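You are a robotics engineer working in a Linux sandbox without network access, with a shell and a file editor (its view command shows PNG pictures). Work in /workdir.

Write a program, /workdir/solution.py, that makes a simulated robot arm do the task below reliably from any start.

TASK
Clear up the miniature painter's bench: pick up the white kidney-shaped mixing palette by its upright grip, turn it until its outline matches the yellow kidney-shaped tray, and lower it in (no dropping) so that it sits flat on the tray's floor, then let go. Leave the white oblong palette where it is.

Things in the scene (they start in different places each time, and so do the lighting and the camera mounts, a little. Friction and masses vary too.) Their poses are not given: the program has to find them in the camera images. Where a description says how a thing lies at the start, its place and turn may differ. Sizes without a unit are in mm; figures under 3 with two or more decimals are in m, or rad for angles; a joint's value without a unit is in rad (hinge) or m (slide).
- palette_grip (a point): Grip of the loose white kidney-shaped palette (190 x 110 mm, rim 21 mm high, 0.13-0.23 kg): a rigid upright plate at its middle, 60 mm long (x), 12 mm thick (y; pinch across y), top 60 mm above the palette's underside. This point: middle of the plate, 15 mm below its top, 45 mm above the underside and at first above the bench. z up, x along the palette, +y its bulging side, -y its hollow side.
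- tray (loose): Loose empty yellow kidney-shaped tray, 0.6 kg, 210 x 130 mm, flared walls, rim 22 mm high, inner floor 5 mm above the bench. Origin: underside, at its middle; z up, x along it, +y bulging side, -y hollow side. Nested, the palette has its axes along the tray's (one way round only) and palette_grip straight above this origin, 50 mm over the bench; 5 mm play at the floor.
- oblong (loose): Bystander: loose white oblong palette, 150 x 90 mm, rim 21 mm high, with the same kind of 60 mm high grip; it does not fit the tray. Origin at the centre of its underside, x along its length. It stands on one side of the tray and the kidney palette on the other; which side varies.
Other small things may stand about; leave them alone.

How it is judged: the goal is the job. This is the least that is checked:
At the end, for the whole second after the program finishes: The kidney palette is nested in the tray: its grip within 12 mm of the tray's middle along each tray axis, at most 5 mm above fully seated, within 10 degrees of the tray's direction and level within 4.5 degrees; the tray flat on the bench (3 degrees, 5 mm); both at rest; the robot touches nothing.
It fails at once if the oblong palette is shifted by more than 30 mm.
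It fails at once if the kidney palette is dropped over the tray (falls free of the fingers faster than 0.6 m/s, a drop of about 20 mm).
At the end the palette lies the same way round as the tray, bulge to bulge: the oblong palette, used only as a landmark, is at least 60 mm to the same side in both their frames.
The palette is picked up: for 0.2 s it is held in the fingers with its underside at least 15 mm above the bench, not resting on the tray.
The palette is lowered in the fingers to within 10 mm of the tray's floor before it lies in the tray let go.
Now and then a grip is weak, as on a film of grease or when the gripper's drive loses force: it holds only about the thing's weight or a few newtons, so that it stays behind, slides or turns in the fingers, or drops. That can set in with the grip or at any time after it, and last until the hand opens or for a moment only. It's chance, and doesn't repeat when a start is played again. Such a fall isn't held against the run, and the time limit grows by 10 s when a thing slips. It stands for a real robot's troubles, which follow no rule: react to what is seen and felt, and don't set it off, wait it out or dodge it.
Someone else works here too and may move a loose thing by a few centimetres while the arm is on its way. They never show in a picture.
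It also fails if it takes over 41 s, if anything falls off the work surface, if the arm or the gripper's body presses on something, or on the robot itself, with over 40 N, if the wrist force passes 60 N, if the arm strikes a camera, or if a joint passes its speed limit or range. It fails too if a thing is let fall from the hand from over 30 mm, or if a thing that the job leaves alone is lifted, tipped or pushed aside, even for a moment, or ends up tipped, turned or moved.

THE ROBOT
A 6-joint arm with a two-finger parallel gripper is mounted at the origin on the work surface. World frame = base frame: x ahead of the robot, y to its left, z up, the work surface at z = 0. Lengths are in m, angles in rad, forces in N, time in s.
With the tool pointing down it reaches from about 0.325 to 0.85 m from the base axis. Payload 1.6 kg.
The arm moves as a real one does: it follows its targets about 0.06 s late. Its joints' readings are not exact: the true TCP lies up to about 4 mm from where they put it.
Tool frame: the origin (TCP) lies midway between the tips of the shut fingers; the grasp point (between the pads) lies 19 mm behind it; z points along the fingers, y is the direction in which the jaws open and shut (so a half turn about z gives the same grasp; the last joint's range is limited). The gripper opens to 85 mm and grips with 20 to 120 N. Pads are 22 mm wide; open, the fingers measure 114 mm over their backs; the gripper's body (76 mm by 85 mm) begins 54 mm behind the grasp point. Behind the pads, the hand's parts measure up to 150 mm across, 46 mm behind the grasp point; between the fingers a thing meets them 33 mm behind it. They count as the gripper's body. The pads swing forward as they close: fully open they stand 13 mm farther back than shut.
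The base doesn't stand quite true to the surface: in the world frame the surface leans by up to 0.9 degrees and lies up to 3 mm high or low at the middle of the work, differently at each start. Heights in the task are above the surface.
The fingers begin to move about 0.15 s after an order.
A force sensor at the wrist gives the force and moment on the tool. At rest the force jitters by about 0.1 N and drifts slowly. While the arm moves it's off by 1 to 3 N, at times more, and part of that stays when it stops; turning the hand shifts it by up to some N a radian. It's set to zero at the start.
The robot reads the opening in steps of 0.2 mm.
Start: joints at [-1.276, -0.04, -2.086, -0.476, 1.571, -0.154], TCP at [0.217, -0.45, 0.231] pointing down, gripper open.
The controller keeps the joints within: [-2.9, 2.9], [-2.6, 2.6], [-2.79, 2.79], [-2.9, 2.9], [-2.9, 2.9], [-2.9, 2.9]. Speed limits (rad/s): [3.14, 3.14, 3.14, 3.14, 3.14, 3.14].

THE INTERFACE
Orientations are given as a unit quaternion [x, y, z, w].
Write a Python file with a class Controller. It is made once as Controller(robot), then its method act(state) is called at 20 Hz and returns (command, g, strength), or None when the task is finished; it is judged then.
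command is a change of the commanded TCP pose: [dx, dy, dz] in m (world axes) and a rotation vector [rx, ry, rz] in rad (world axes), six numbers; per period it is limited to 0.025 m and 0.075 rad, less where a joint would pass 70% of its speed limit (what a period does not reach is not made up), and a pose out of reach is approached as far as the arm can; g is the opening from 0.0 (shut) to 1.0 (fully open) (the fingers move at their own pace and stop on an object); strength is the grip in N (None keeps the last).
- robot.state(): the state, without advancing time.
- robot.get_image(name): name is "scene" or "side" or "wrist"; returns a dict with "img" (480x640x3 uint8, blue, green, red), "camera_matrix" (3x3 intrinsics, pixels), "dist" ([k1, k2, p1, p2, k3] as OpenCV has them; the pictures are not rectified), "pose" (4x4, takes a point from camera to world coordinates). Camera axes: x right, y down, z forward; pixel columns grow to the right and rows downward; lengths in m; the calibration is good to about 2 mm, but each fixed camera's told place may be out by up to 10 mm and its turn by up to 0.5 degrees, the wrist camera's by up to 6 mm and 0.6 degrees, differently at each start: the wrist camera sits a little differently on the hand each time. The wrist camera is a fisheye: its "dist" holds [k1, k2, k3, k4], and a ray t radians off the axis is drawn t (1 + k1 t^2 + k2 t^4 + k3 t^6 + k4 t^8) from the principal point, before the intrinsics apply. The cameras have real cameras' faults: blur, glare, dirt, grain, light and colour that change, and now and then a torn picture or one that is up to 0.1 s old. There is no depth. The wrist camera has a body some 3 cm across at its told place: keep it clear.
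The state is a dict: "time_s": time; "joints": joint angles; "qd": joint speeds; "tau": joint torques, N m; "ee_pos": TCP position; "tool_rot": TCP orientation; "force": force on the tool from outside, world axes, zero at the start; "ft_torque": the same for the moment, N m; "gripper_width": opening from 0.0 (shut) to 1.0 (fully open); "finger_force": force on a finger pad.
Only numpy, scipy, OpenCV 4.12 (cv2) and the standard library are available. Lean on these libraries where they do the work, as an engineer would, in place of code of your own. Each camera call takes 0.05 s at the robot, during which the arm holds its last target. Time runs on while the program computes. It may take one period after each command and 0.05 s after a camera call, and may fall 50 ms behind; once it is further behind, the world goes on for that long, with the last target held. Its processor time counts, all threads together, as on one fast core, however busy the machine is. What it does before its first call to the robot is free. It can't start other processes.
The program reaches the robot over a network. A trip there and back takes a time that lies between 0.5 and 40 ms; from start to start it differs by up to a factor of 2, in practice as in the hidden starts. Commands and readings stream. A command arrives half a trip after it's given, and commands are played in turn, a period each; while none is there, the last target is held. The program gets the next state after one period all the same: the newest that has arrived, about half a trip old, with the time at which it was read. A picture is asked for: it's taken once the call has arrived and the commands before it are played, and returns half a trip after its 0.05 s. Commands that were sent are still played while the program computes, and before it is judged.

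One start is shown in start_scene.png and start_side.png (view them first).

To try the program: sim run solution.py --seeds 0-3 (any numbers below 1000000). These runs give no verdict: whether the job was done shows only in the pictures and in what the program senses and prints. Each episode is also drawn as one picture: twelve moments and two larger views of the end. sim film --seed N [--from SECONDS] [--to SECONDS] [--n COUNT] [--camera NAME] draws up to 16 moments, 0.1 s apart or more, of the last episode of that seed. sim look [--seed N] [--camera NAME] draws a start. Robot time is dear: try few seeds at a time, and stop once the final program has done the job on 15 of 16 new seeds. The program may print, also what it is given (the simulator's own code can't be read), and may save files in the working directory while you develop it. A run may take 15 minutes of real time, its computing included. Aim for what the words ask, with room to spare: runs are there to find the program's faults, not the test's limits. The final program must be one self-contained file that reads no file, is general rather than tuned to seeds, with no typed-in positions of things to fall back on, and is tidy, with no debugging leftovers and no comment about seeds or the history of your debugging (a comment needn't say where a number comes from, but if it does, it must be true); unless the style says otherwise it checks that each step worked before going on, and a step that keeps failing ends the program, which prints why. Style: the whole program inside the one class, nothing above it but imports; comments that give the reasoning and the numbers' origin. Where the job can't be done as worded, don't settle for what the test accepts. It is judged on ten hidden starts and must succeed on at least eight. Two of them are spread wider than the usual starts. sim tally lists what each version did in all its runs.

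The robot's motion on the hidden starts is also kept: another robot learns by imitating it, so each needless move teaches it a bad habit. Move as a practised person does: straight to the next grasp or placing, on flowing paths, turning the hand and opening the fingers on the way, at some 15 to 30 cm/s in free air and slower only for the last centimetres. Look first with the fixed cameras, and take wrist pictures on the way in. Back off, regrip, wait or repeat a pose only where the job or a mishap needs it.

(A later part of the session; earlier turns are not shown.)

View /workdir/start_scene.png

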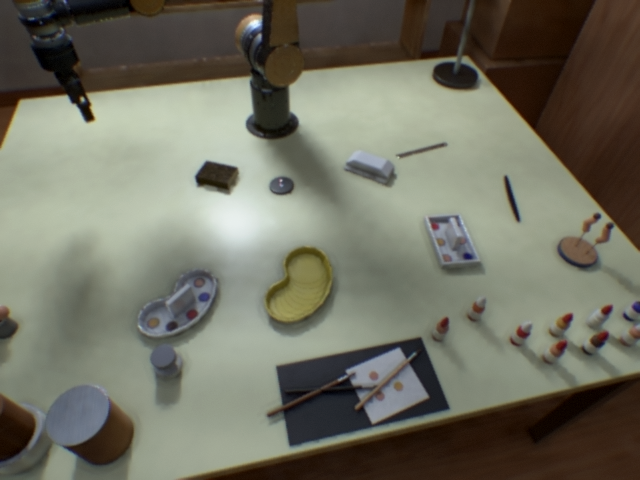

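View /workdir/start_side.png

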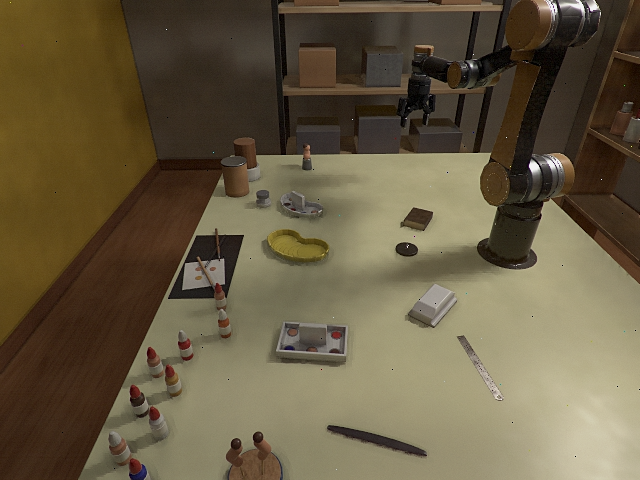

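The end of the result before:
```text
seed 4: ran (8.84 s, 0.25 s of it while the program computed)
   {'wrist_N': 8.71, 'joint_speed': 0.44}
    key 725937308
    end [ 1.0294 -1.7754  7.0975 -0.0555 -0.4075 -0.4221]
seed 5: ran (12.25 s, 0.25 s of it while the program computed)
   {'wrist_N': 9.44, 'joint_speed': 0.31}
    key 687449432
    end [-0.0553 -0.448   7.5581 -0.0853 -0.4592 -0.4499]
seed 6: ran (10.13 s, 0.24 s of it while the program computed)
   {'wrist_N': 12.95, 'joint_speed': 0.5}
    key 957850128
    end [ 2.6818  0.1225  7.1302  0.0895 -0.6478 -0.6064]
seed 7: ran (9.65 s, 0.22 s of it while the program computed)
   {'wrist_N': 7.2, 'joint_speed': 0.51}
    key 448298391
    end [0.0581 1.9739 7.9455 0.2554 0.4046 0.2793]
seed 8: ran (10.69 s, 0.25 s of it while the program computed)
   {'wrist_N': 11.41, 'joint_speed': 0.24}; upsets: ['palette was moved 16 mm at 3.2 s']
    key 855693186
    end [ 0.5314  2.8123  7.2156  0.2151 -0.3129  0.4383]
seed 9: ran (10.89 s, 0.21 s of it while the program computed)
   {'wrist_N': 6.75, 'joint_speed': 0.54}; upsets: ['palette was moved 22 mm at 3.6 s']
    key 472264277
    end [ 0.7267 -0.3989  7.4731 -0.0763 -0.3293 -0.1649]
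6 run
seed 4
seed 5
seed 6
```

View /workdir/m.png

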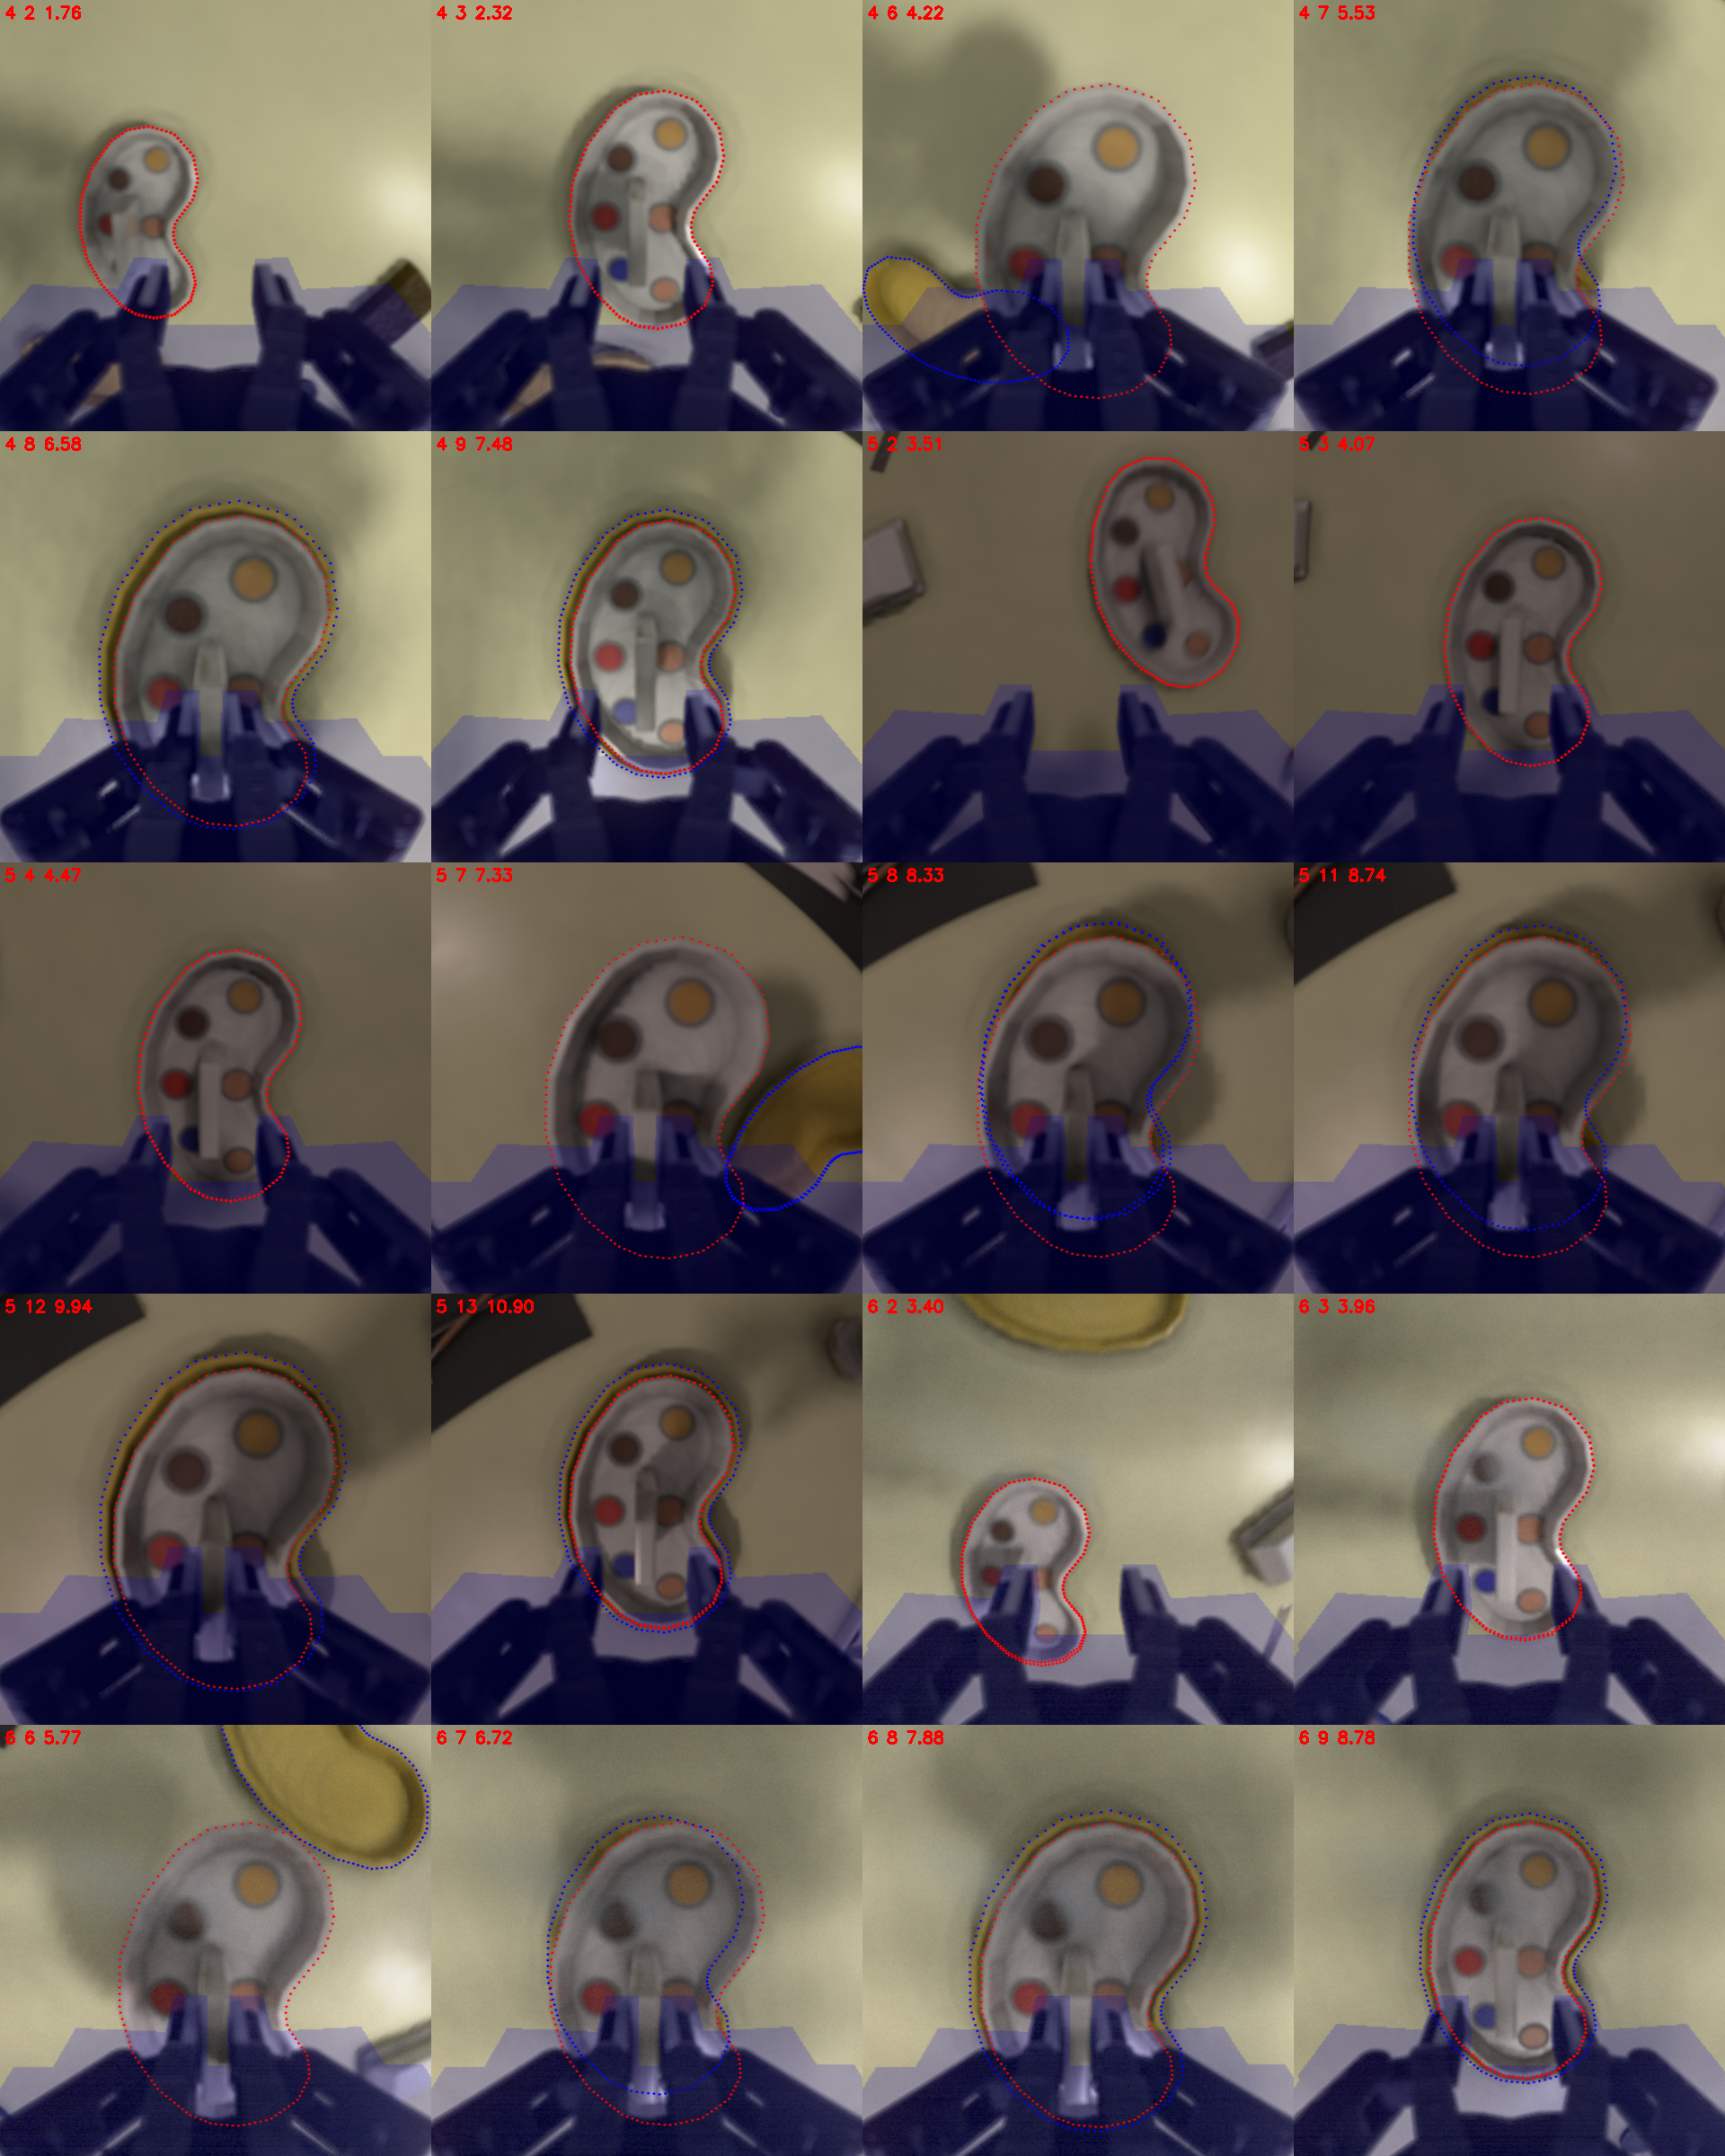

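```bash
cd /workdir; python3 show.py f 4,5,6,7,8,9 | grep -v -e 'fit [01] ' -e 'pic s' | cut -c1-100; python3 show.py s 9 3.2 4.4;python3 show.py s 8 2.9 3.4
```

```text
seed 4
pic wrist 2 1.7583
 fit 2 palette [ 0.532  -0.2065 -0.0001 -0.0227 -0.0198 -1.3474] 0.84 1.00 [-0.0006 -0.0002 -0.0001 
 fit 2 palette [ 0.5317 -0.2061 -0.0005 -0.0001 -0.0001 -1.3466] 0.83 0.99 [-0.0004 -0.0001 -0.0004 
pic wrist 3 2.3167
 fit 3 palette [ 0.5317 -0.2065 -0.0009 -0.028   0.0047 -1.348 ] 0.65 0.98 [-0.0026  0.0006 -0.0004 
 fit 3 palette [ 0.5317 -0.2063 -0.0009 -0.0001  0.     -1.3514] 0.64 0.98 [-0.0002  0.0001 -0.     
 fit 4 tray [ 0.5449  0.0077 -0.      0.     -0.      0.3721] 0.94 0.94 [-0.0062  0.0016 -0.      0.
 fit 5 tray [ 0.5569  0.0172 -0.      0.0002 -0.0001  0.4315] 0.94 0.94 [-0.0045 -0.0082 -0.      0.
pic wrist 6 4.225
 fit 6 palette [ 0.5366 -0.1508  0.0853 -0.0036 -0.003  -0.8971] 0.44 0.82 [-0.0003 -0.0011  0.0017 
 fit 6 tray [ 0.5543  0.0068 -0.001  -0.      0.      0.3988] 0.29 1.00 [ 0.0016 -0.0035 -0.0001 -0.
pic wrist 7 5.5333
 fit 7 palette [ 0.5557  0.0076  0.0399  0.0058 -0.0033  0.4043] 0.38 0.71 [ 0.0003  0.0001 -0.0036 
 fit 7 tray [ 0.5547  0.0069 -0.0009 -0.      0.      0.3992] 0.24 0.89 [ 0.0004 -0.      0.0001  0.
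pic wrist 8 6.5833
 fit 8 palette [ 0.5566  0.0056  0.0046  0.0018 -0.007   0.3936] 0.51 0.96 [-0.0003  0.0003  0.0004 
 fit 8 tray [ 0.5547  0.0069 -0.0021 -0.0001 -0.      0.3997] 0.53 0.96 [-0.     -0.     -0.0012 -0.
pic wrist 9 7.4833
 fit 9 palette [ 0.5568  0.0057  0.0048 -0.0019 -0.0035  0.3982] 0.59 0.97 [ 0.0002 -0.      0.0002 
 fit 9 palette [ 0.5568  0.0057  0.0049 -0.     -0.      0.3982] 0.58 0.97 [-0.      0.      0.0001 
 fit 9 tray [ 0.555   0.0068 -0.0025 -0.     -0.      0.401 ] 0.62 0.98 [ 0.0002 -0.0001 -0.0004  0.
seed 5
pic wrist 2 3.5083
 fit 2 palette [ 0.5043  0.374   0.01   -0.0067  0.123   2.5042] 0.91 0.91 [ 0.0011  0.0009  0.01   
 fit 2 palette [ 0.5049  0.3762  0.0033 -0.      0.0001  2.4436] 0.88 0.88 [ 0.0008 -0.0021 -0.0067 
pic wrist 3 4.0667
 fit 3 palette [ 0.5051  0.3752  0.0004  0.0176 -0.0047  2.4639] 0.63 0.98 [ 0.0016 -0.0004 -0.0097 
 fit 3 palette [0.5049 0.3751 0.0001 0.0001 0.     2.461 ] 0.62 0.98 [ 0.0001  0.0002 -0.0003 -0.   
pic wrist 4 4.4667
 fit 4 palette [ 0.5052  0.3753  0.0002  0.0268 -0.0023  2.4612] 0.59 0.97 [-0.0002 -0.0004  0.     
 fit 4 palette [0.5051 0.375  0.0005 0.0001 0.     2.4586] 0.57 0.97 [-0.0001  0.0002  0.0004 -0.   
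 fit 5 tray [ 0.6623 -0.095  -0.     -0.     -0.0003 -0.3946] 0.76 0.76 [ 0.0006 -0.0035 -0.      0.
 fit 6 tray [ 0.6564 -0.0764 -0.      0.0002  0.     -0.374 ] 0.84 1.00 [-0.0016 -0.0109 -0.      0.
pic wrist 7 7.325
 fit 7 palette [ 0.6052  0.0677  0.0891  0.0004 -0.0033  0.588 ] 0.50 0.94 [-0.0001 -0.001   0.0028 
 fit 7 tray [ 0.6579 -0.0876 -0.0017  0.0003 -0.     -0.3795] 0.47 0.65 [-0.003   0.0029 -0.0022  0.
 fit 7 tray [ 0.6566 -0.0875 -0.001   0.0002 -0.0001 -0.3435] 0.48 0.67 [-0.0021 -0.0031 -0.0015  0.
pic wrist 8 8.3333
 fit 8 palette [ 0.6542 -0.0885  0.0438 -0.0056  0.0005 -0.3331] 0.50 0.94 [ 0.0003 -0.0002 -0.0011 
 fit 8 tray [ 0.6587 -0.0904 -0.0004  0.0002 -0.0001 -0.3618] 0.24 0.69 [ 0.003  -0.002   0.0006  0.
 fit 9 tray [ 0.6599 -0.0945 -0.      0.      0.     -0.3592] 0.39 0.70 [-0.0076 -0.0018 -0.      0.
 fit 10 tray [ 0.6622 -0.08    0.      0.0001  0.0001 -0.4802] 0.62 1.00 [ 0.0073 -0.0125  0.      0
 fit 8 tray [ 0.6604 -0.0893 -0.0011  0.      0.     -0.424 ] 0.30 0.84 [-0.0045 -0.0004 -0.0001 -0.
pic wrist 11 8.7417
 fit 11 palette [ 0.659  -0.0877  0.0346 -0.0005 -0.0028 -0.4019] 0.48 0.90 [-0.0002 -0.0001  0.    
 fit 11 tray [ 0.6605 -0.0892 -0.001   0.      0.     -0.4226] 0.30 0.84 [0.     0.0001 0.0001 0.   
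pic wrist 12 9.9417
 fit 12 palette [ 0.6612 -0.0899  0.0019 -0.0045 -0.0067 -0.4288] 0.50 0.94 [-0.      0.0006  0.0005
 fit 12 tray [ 0.661  -0.0891 -0.005   0.0001  0.0001 -0.4182] 0.52 0.96 [ 0.0004  0.0003 -0.0039  0
pic wrist 13 10.9
 fit 13 palette [ 0.6616 -0.0903  0.0017  0.0091 -0.031  -0.4286] 0.59 0.97 [ 0.0005 -0.0001 -0.0002
 fit 13 palette [ 0.6612 -0.0904  0.0017 -0.     -0.     -0.4302] 0.60 0.99 [-0.0003 -0.0003 -0.    
 fit 13 tray [ 0.6614 -0.0895 -0.0056  0.0002  0.0001 -0.4209] 0.62 0.98 [ 0.0006 -0.0002 -0.0007  0
seed 6
pic wrist 2 3.4
 fit 2 palette [ 0.5347  0.3324  0.0082 -0.0274 -0.022  -1.3963] 0.64 0.99 [ 0.0009 -0.001   0.0082 
 fit 2 palette [ 0.5341  0.3332  0.0093 -0.     -0.     -1.3895] 0.62 0.99 [-0.0009 -0.0005  0.001  
pic wrist 3 3.9583
 fit 3 palette [ 0.5338  0.3328  0.0085 -0.0273 -0.0116 -1.3865] 0.62 0.98 [-0.0026  0.0002 -0.0008 
 fit 3 palette [ 0.5336  0.3332  0.0084 -0.0001  0.     -1.3906] 0.61 0.97 [-0.0004 -0.0001 -0.0001 
 fit 4 tray [ 0.5506  0.0757 -0.     -0.0001 -0.0002 -0.2615] 0.98 0.98 [ 0.0026 -0.001  -0.     -0.
 fit 5 tray [ 0.5477  0.0844  0.      0.     -0.     -0.4   ] 0.28 1.00 [-0.0003 -0.0088  0.      0.
pic wrist 6 5.7667
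 fit 6 palette [ 0.5402  0.2448  0.0938 -0.0064 -0.002  -1.0014] 0.42 0.77 [ 0.0004  0.0005  0.0002 
 fit 6 tray [ 0.5546  0.0726  0.0054  0.0002  0.     -0.2755] 0.88 0.93 [ 0.0058 -0.0024 -0.003   0.
pic wrist 7 6.7167
 fit 7 palette [ 0.5559  0.0715  0.0524 -0.0053 -0.0062 -0.2735] 0.40 0.72 [ 0.      0.0002 -0.0007 
 fit 7 tray [ 0.5542  0.078   0.0058  0.0003  0.     -0.2731] 0.25 0.80 [-0.0018  0.0051  0.0004  0.
pic wrist 8 7.875
 fit 8 palette [ 0.5567  0.0772  0.0134 -0.0012 -0.0114 -0.2729] 0.53 0.97 [-0.0002 -0.      0.0018 
 fit 8 tray [ 0.5541  0.0779  0.0061  0.0003  0.     -0.2723] 0.54 0.96 [-0.0001 -0.0002  0.0003  0.
pic wrist 9 8.775
 fit 9 palette [ 0.5569  0.0772  0.0137  0.001  -0.0059 -0.2715] 0.57 0.96 [0.0001 0.     0.0003 0.0
 fit 9 palette [ 0.5568  0.0771  0.0137 -0.     -0.     -0.2716] 0.58 0.97 [-0.0001 -0.0001  0.     
 fit 9 tray [ 0.5541  0.0778  0.0063  0.0002  0.     -0.2623] 0.59 0.97 [ 0.0001 -0.0001  0.0002 -0.
seed 7
pic wrist 2 1.625
 fit 2 palette [ 0.5493 -0.3141  0.0013  0.0091 -0.0203  0.5898] 0.76 0.93 [ 0.0032 -0.0021  0.0013 
 fit 2 palette [ 0.5487 -0.3144  0.0018  0.     -0.      0.5877] 0.76 0.93 [-0.0007  0.0001  0.0005 
pic wrist 3 2.125
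 fit 3 palette [ 0.5491 -0.3138 -0.0005  0.0078 -0.0352  0.586 ] 0.62 0.90 [ 0.0007  0.0003 -0.0023 
 fit 3 palette [ 0.5486 -0.3138 -0.0009  0.     -0.      0.5843] 0.61 0.83 [-0.0005  0.0002 -0.0004 
 fit 4 tray [ 0.5158 -0.0908 -0.      0.0001 -0.0002 -2.4858] 0.94 0.94 [ 0.0014 -0.0055 -0.      0.
 fit 5 tray [ 0.5254 -0.0877 -0.      0.0002 -0.0001 -2.4722] 1.00 1.00 [ 0.0062  0.0057 -0.     -0.
pic wrist 6 4.4333
 fit 6 palette [ 0.5408 -0.2492  0.085  -0.0024  0.0052  1.516 ] 0.50 0.91 [-0.0006 -0.0009  0.0009 
 fit 6 tray [ 0.5212 -0.0904 -0.0009 -0.     -0.     -2.4797] 0.00 0.00 [-0. -0.  0.  0.  0.  0.]
 fit 6 tray [ 0.4942 -0.1324 -0.0009 -0.     -0.     -2.9797] 0.00 0.00 [-0.  0.  0.  0.  0.  0.]
pic wrist 7 6.4417
 fit 7 palette [ 0.5211 -0.0926  0.047  -0.0003 -0.0035 -2.4973] 0.51 0.93 [-0.0004  0.0001 -0.0002 
 fit 7 tray [ 0.525  -0.0949 -0.0009 -0.      0.     -2.4792] 0.33 0.98 [-0.0002  0.0059  0.0001  0.
pic wrist 8 7.3917
 fit 8 palette [ 0.5261 -0.0965  0.0085  0.001  -0.0083 -2.4718] 0.52 0.96 [-0.0003 -0.0002  0.0006 
 fit 8 tray [ 0.5249 -0.0944  0.0005  0.0001  0.     -2.4755] 0.55 0.96 [-0.0002 -0.0005  0.0014 -0.
pic wrist 9 8.3
 fit 9 palette [ 0.5266 -0.0967  0.0071  0.018  -0.0192 -2.4691] 0.60 0.97 [-0.0002  0.0005 -0.0014 
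 fit 9 palette [ 0.5262 -0.0969  0.0075  0.0001 -0.     -2.4679] 0.59 0.97 [ 0.0004 -0.0001  0.0004 
 fit 9 tray [ 0.5249 -0.0949  0.0005  0.0001  0.     -2.4767] 0.65 0.98 [ 0.0003  0.0004  0.0001 -0.
seed 8
pic wrist 2 3.3667
 fit 2 palette [ 0.5157  0.3451 -0.0001  0.0133 -0.0643 -0.479 ] 0.70 0.98 [ 0.003   0.0016 -0.0001 
 fit 2 palette [ 0.5136  0.3434  0.0037  0.     -0.0001 -0.4503] 0.70 0.95 [-0.0011 -0.0025  0.0038 
pic wrist 3 3.975
 fit 3 palette [ 0.5134  0.3446  0.0013 -0.0194 -0.0116 -0.4647] 0.65 0.98 [-0.0007  0.0011 -0.0024 
 fit 3 palette [ 0.5134  0.3448  0.0009 -0.0001 -0.0001 -0.469 ] 0.64 0.96 [-0.0001  0.0002 -0.0004 
 fit 4 tray [ 0.5889 -0.0365 -0.      0.     -0.0003 -2.0825] 0.77 0.77 [ 0.0014 -0.0011 -0.      0.
 fit 5 tray [ 0.5687 -0.041   0.      0.0001  0.     -1.99  ] 0.51 1.00 [ 0.0147  0.0017  0.     -0.
pic wrist 6 6.3583
 fit 6 palette [ 0.5505  0.1249  0.089  -0.0067  0.0029 -1.3813] 0.52 0.94 [ 0.0006 -0.0006  0.0021 
 fit 6 tray [ 0.5743 -0.0354  0.0009 -0.0001  0.0001 -2.0725] 0.84 1.00 [ 0.0015 -0.0057 -0.     -0.
pic wrist 7 7.2667
 fit 7 palette [ 0.5748 -0.0354  0.0488 -0.0087  0.004  -2.0642] 0.52 0.94 [-0.0004 -0.0001 -0.0011 
 fit 7 tray [ 0.5747 -0.0334  0.0011 -0.0001  0.0001 -2.0749] 0.26 0.97 [-0.002  -0.0006  0.0002  0.
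pic wrist 8 8.425
 fit 8 palette [ 0.5767 -0.035   0.0077 -0.0067 -0.0008 -2.0749] 0.52 0.96 [ 0.0004 -0.0001  0.0009 
 fit 8 tray [ 0.5745 -0.033   0.0007 -0.0001  0.0001 -2.0823] 0.55 0.96 [-0.0002 -0.0004 -0.0004  0.
pic wrist 9 9.3333
 fit 9 palette [ 0.5765 -0.0348  0.0071 -0.0048  0.017  -2.0736] 0.59 0.96 [-0.     -0.0002 -0.0006 
 fit 9 palette [ 0.5766 -0.0348  0.0073 -0.      0.0001 -2.0728] 0.59 0.96 [-0.0001  0.0001  0.0002 
 fit 9 tray [ 0.5745 -0.0331  0.0005 -0.0001  0.     -2.0826] 0.62 0.95 [ 0.0002  0.     -0.0002  0.
seed 9
pic wrist 2 3.7667
 fit 2 palette [ 0.5239  0.4222 -0.001   0.0003  0.0207 -1.7071] 0.45 0.97 [ 0.0021 -0.0015 -0.001  
 fit 2 palette [ 0.5241  0.4222  0.     -0.      0.     -1.7033] 0.45 0.97 [ 0.      0.0002  0.001  
pic wrist 3 4.175
 fit 3 palette [ 0.5236  0.4218 -0.0017 -0.0168  0.0253 -1.7113] 0.62 0.98 [ 0.0004 -0.0004 -0.0017 
 fit 3 palette [ 0.5238  0.422  -0.0017 -0.0001  0.0001 -1.7146] 0.61 0.96 [-0.0002  0.0002  0.     
 fit 4 tray [ 0.5878  0.0066 -0.     -0.0001 -0.0003  0.2147] 0.82 0.82 [-0.0055  0.0049 -0.     -0.
 fit 5 tray [ 0.5893  0.0368 -0.      0.0001  0.      0.2947] 0.62 0.99 [-0.0056 -0.0007 -0.      0.
pic wrist 6 6.6333
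 fit 6 palette [ 0.5626  0.1721  0.0852 -0.0034 -0.0007 -0.5237] 0.36 0.66 [-0.0002 -0.0008  0.0021 
 fit 6 palette [ 0.5626  0.1721  0.0852 -0.0025  0.0008 -0.5248] 0.37 0.67 [-0.0002 -0.0008  0.0021 
 fit 6 palette [ 0.5625  0.1722  0.0852 -0.0022  0.0013 -0.5259] 0.36 0.66 [-0.0003 -0.0008  0.0171 
 fit 6 palette [ 0.5625  0.1722  0.0853  0.0005  0.0063 -0.526 ] 0.37 0.67 [ 0.0081 -0.0008  0.011  
 fit 6 palette [ 0.5628  0.172   0.0849 -0.0113 -0.0141 -0.5245] 0.35 0.64 [-0.0085 -0.0009  0.0107 
 fit 6 palette [ 0.5453  0.1806  0.0765  0.1373  0.2455 -0.5249] 0.15 0.30 [ 0.0021 -0.002  -0.0021 
 fit 6 palette [ 0.5627  0.172   0.0834 -0.0295 -0.045  -0.5224] 0.34 0.61 [-0.0173 -0.0009  0.0118 
 fit 6 tray [ 0.5958  0.001   0.0011 -0.0001 -0.0002  0.2312] 0.98 0.98 [ 0.0048 -0.0121  0.0027 -0.
pic wrist 7 7.5833
 fit 7 palette [ 0.5966  0.0012  0.0488 -0.0019 -0.0033  0.2316] 0.52 0.96 [ 0.0002 -0.0001  0.0004 
 fit 7 tray [ 0.5949  0.0051  0.0012 -0.0001 -0.0002  0.2294] 0.29 0.93 [ 0.0001  0.0042  0.0001  0.
pic wrist 8 8.6333
 fit 8 palette [ 0.5962  0.0049  0.0077 -0.0004 -0.0061  0.2293] 0.52 0.96 [-0.0004  0.      0.0004 
 fit 8 tray [ 0.5946  0.0053  0.0006 -0.0002 -0.0002  0.2287] 0.52 0.94 [-0.0003  0.0002 -0.0006 -0.
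pic wrist 9 9.5417
 fit 9 palette [ 0.5969  0.0048  0.0077 -0.0081 -0.015   0.238 ] 0.61 0.97 [ 0.0007 -0.0002 -0.0001 
 fit 9 palette [ 0.5968  0.0048  0.0078 -0.     -0.0001  0.2379] 0.61 0.97 [-0.0001  0.      0.0001 
 fit 9 tray [ 0.5954  0.0051  0.0003 -0.0002 -0.0002  0.232 ] 0.65 0.98 [ 0.0007 -0.0004 -0.0004 -0.
seed 9
3.22 [466.7 230.1 156. ] z* 150.3 yaw -1.64 F [-0.5 -0.6 -0.3] [ 0.01 -0.02  0.  ] w 42.5 ff 0.0 0.5
3.27 [471.  242.9 153.8] z* 148.1 yaw -1.65 F [-0.4 -0.1 -0.6] [ 0.   -0.01 -0.01] w 42.5 ff 0.0 0.5
3.32 [475.3 255.6 151.6] z* 145.7 yaw -1.66 F [ 0.2 -0.4  0.4] [-0.    0.01 -0.  ] w 42.5 ff 0.0 0.5
3.37 [479.6 268.4 149.4] z* 143.3 yaw -1.67 F [-0.8 -0.1  0.7] [0.01 0.   0.  ] w 42.5 ff 0.0 0.5
3.42 [484.1 281.3 147.3] z* 140.8 yaw -1.68 F [-0.3  0.  -0.5] [ 0.01  0.01 -0.01] w 42.5 ff 0.0 0.5
3.47 [488.6 294.1 145.2] z* 138.2 yaw -1.69 F [-0.9 -0.6 -1.5] [-0.   -0.01  0.  ] w 42.5 ff 0.0 0.5
3.52 [493.  306.9 142.8] z* 135.5 yaw -1.70 F [-1.  -0.7 -0.3] [ 0.01 -0.   -0.  ] w 42.5 ff 0.0 0.5
3.57 [497.2 319.7 140.2] z* 132.7 yaw -1.71 F [ 0.1 -0.5 -0.8] [ 0.01 -0.01 -0.  ] w 42.5 ff 0.0 0.5
3.62 [501.5 332.5 137.5] z* 129.8 yaw -1.72 F [-0.1 -0.3  0. ] [ 0.01  0.   -0.01] w 42.5 ff 0.0 0.5
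3.67 [505.8 345.3 134.7] z* 126.7 yaw -1.73 F [-0.7 -0.7 -0.4] [ 0.01  0.   -0.  ] w 42.5 ff 0.0 0.5
3.72 [510.1 358.1 131.8] z* 123.4 yaw -1.73 F [-0.5 -1.5 -0.3] [ 0.02  0.   -0.01] w 42.5 ff 0.0 0.5
pic wrist 2 3.7667
3.77 [514.3 370.9 128.7] z* 118.0 yaw -1.73 F [-0.  -1.  -1.1] [ 0.01  0.   -0.01] w 42.5 ff 0.0 0.5
3.88 [518.8 386.2 124.1] z* 112.8 yaw -1.73 F [-1.  -1.5  1.4] [-0.04  0.07 -0.  ] w 42.5 ff 0.0 0.5
3.92 [521.9 392.4 120.2] z* 107.8 yaw -1.72 F [ 0.3 -1.   0.6] [-0.03 -0.05 -0.01] w 42.5 ff 0.0 0.5
3.98 [522.8 400.2 114.9] z* 103.1 yaw -1.72 F [ 0.   0.  -0.6] [ 0.03 -0.03 -0.  ] w 42.5 ff 0.0 0.5
4.03 [522.6 407.4 109.6] z* 98.7 yaw -1.71 F [-0.1  0.7 -0.6] [ 0.02 -0.02  0.01] w 42.5 ff 0.0 0.5
4.08 [522.4 413.  104.7] z* 94.5 yaw -1.71 F [ 0.4  0.1 -1. ] [ 0.01 -0.   -0.02] w 42.5 ff 0.0 0.5
4.12 [522.9 416.7 100.3] z* 90.6 yaw -1.71 F [-0.2 -0.2 -0.7] [0.02 0.01 0.  ] w 42.5 ff 0.0 0.5
pic wrist 3 4.175
4.17 [523.4 419.2  96.1] z* 85.1 yaw -1.71 F [-0.4  0.3  0.2] [0.03 0.   0.02] w 42.5 ff 0.0 0.5
4.28 [524.2 421.   90.9] z* 79.6 yaw -1.71 F [-0.3 -0.1  0.7] [-0.    0.    0.02] w 42.5 ff 0.0 0.5
4.33 [525.  421.8  87.5] z* 74.1 yaw -1.71 F [-0.6  0.1  0.7] [ 0.02 -0.01  0.01] w 42.5 ff 0.0 0.5
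4.38 [525.6 422.3  82.6] z* 68.6 yaw -1.71 F [-0.2  0.5  0.1] [-0.   -0.01  0.01] w 42.5 ff 0.0 0.5
seed 8
2.92 [438.7 137.3 156.3] z* 149.5 yaw -0.58 F [ 0.4  0.3 -0.6] [0.01 0.   0.01] w 42.5 ff 0.0 0.5
2.97 [443.1 150.  153.9] z* 146.9 yaw -0.56 F [ 0.8 -0.  -0.7] [ 0.   -0.03 -0.01] w 42.5 ff 0.0 0.5
3.02 [447.5 162.7 151.5] z* 144.2 yaw -0.55 F [-0.7 -0.8  0.7] [ 0.02  0.   -0.  ] w 42.5 ff 0.0 0.5
3.07 [451.9 175.4 148.9] z* 141.5 yaw -0.54 F [-0.9 -1.3 -0.1] [ 0.01  0.01 -0.02] w 42.5 ff 0.0 0.5
3.12 [456.4 188.1 146.3] z* 138.5 yaw -0.53 F [ 0.6 -1.1  0.4] [ 0.   -0.   -0.03] w 42.5 ff 0.0 0.5
3.17 [460.8 200.9 143.5] z* 135.5 yaw -0.52 F [ 0.6  0.4 -0.2] [ 0.01 -0.01 -0.01] w 42.5 ff 0.0 0.5
3.22 [465.2 213.6 140.7] z* 132.3 yaw -0.51 F [0.6 0.1 0.2] [ 0.03 -0.02 -0.01] w 42.5 ff 0.0 0.5
3.27 [469.7 226.3 137.7] z* 129.0 yaw -0.50 F [ 0.2  0.6 -0.4] [ 0.02 -0.    0.  ] w 42.5 ff 0.0 0.5
3.32 [474.1 239.  134.6] z* 125.4 yaw -0.49 F [0.9 0.1 0.3] [ 0.02 -0.01 -0.01] w 42.5 ff 0.0 0.5
pic wrist 2 3.3667
3.37 [478.5 251.6 131.3] z* 124.3 yaw -0.48 F [ 0.6  0.4 -0.6] [ 0.02 -0.01 -0.02] w 42.5 ff 0.0 0.5
```

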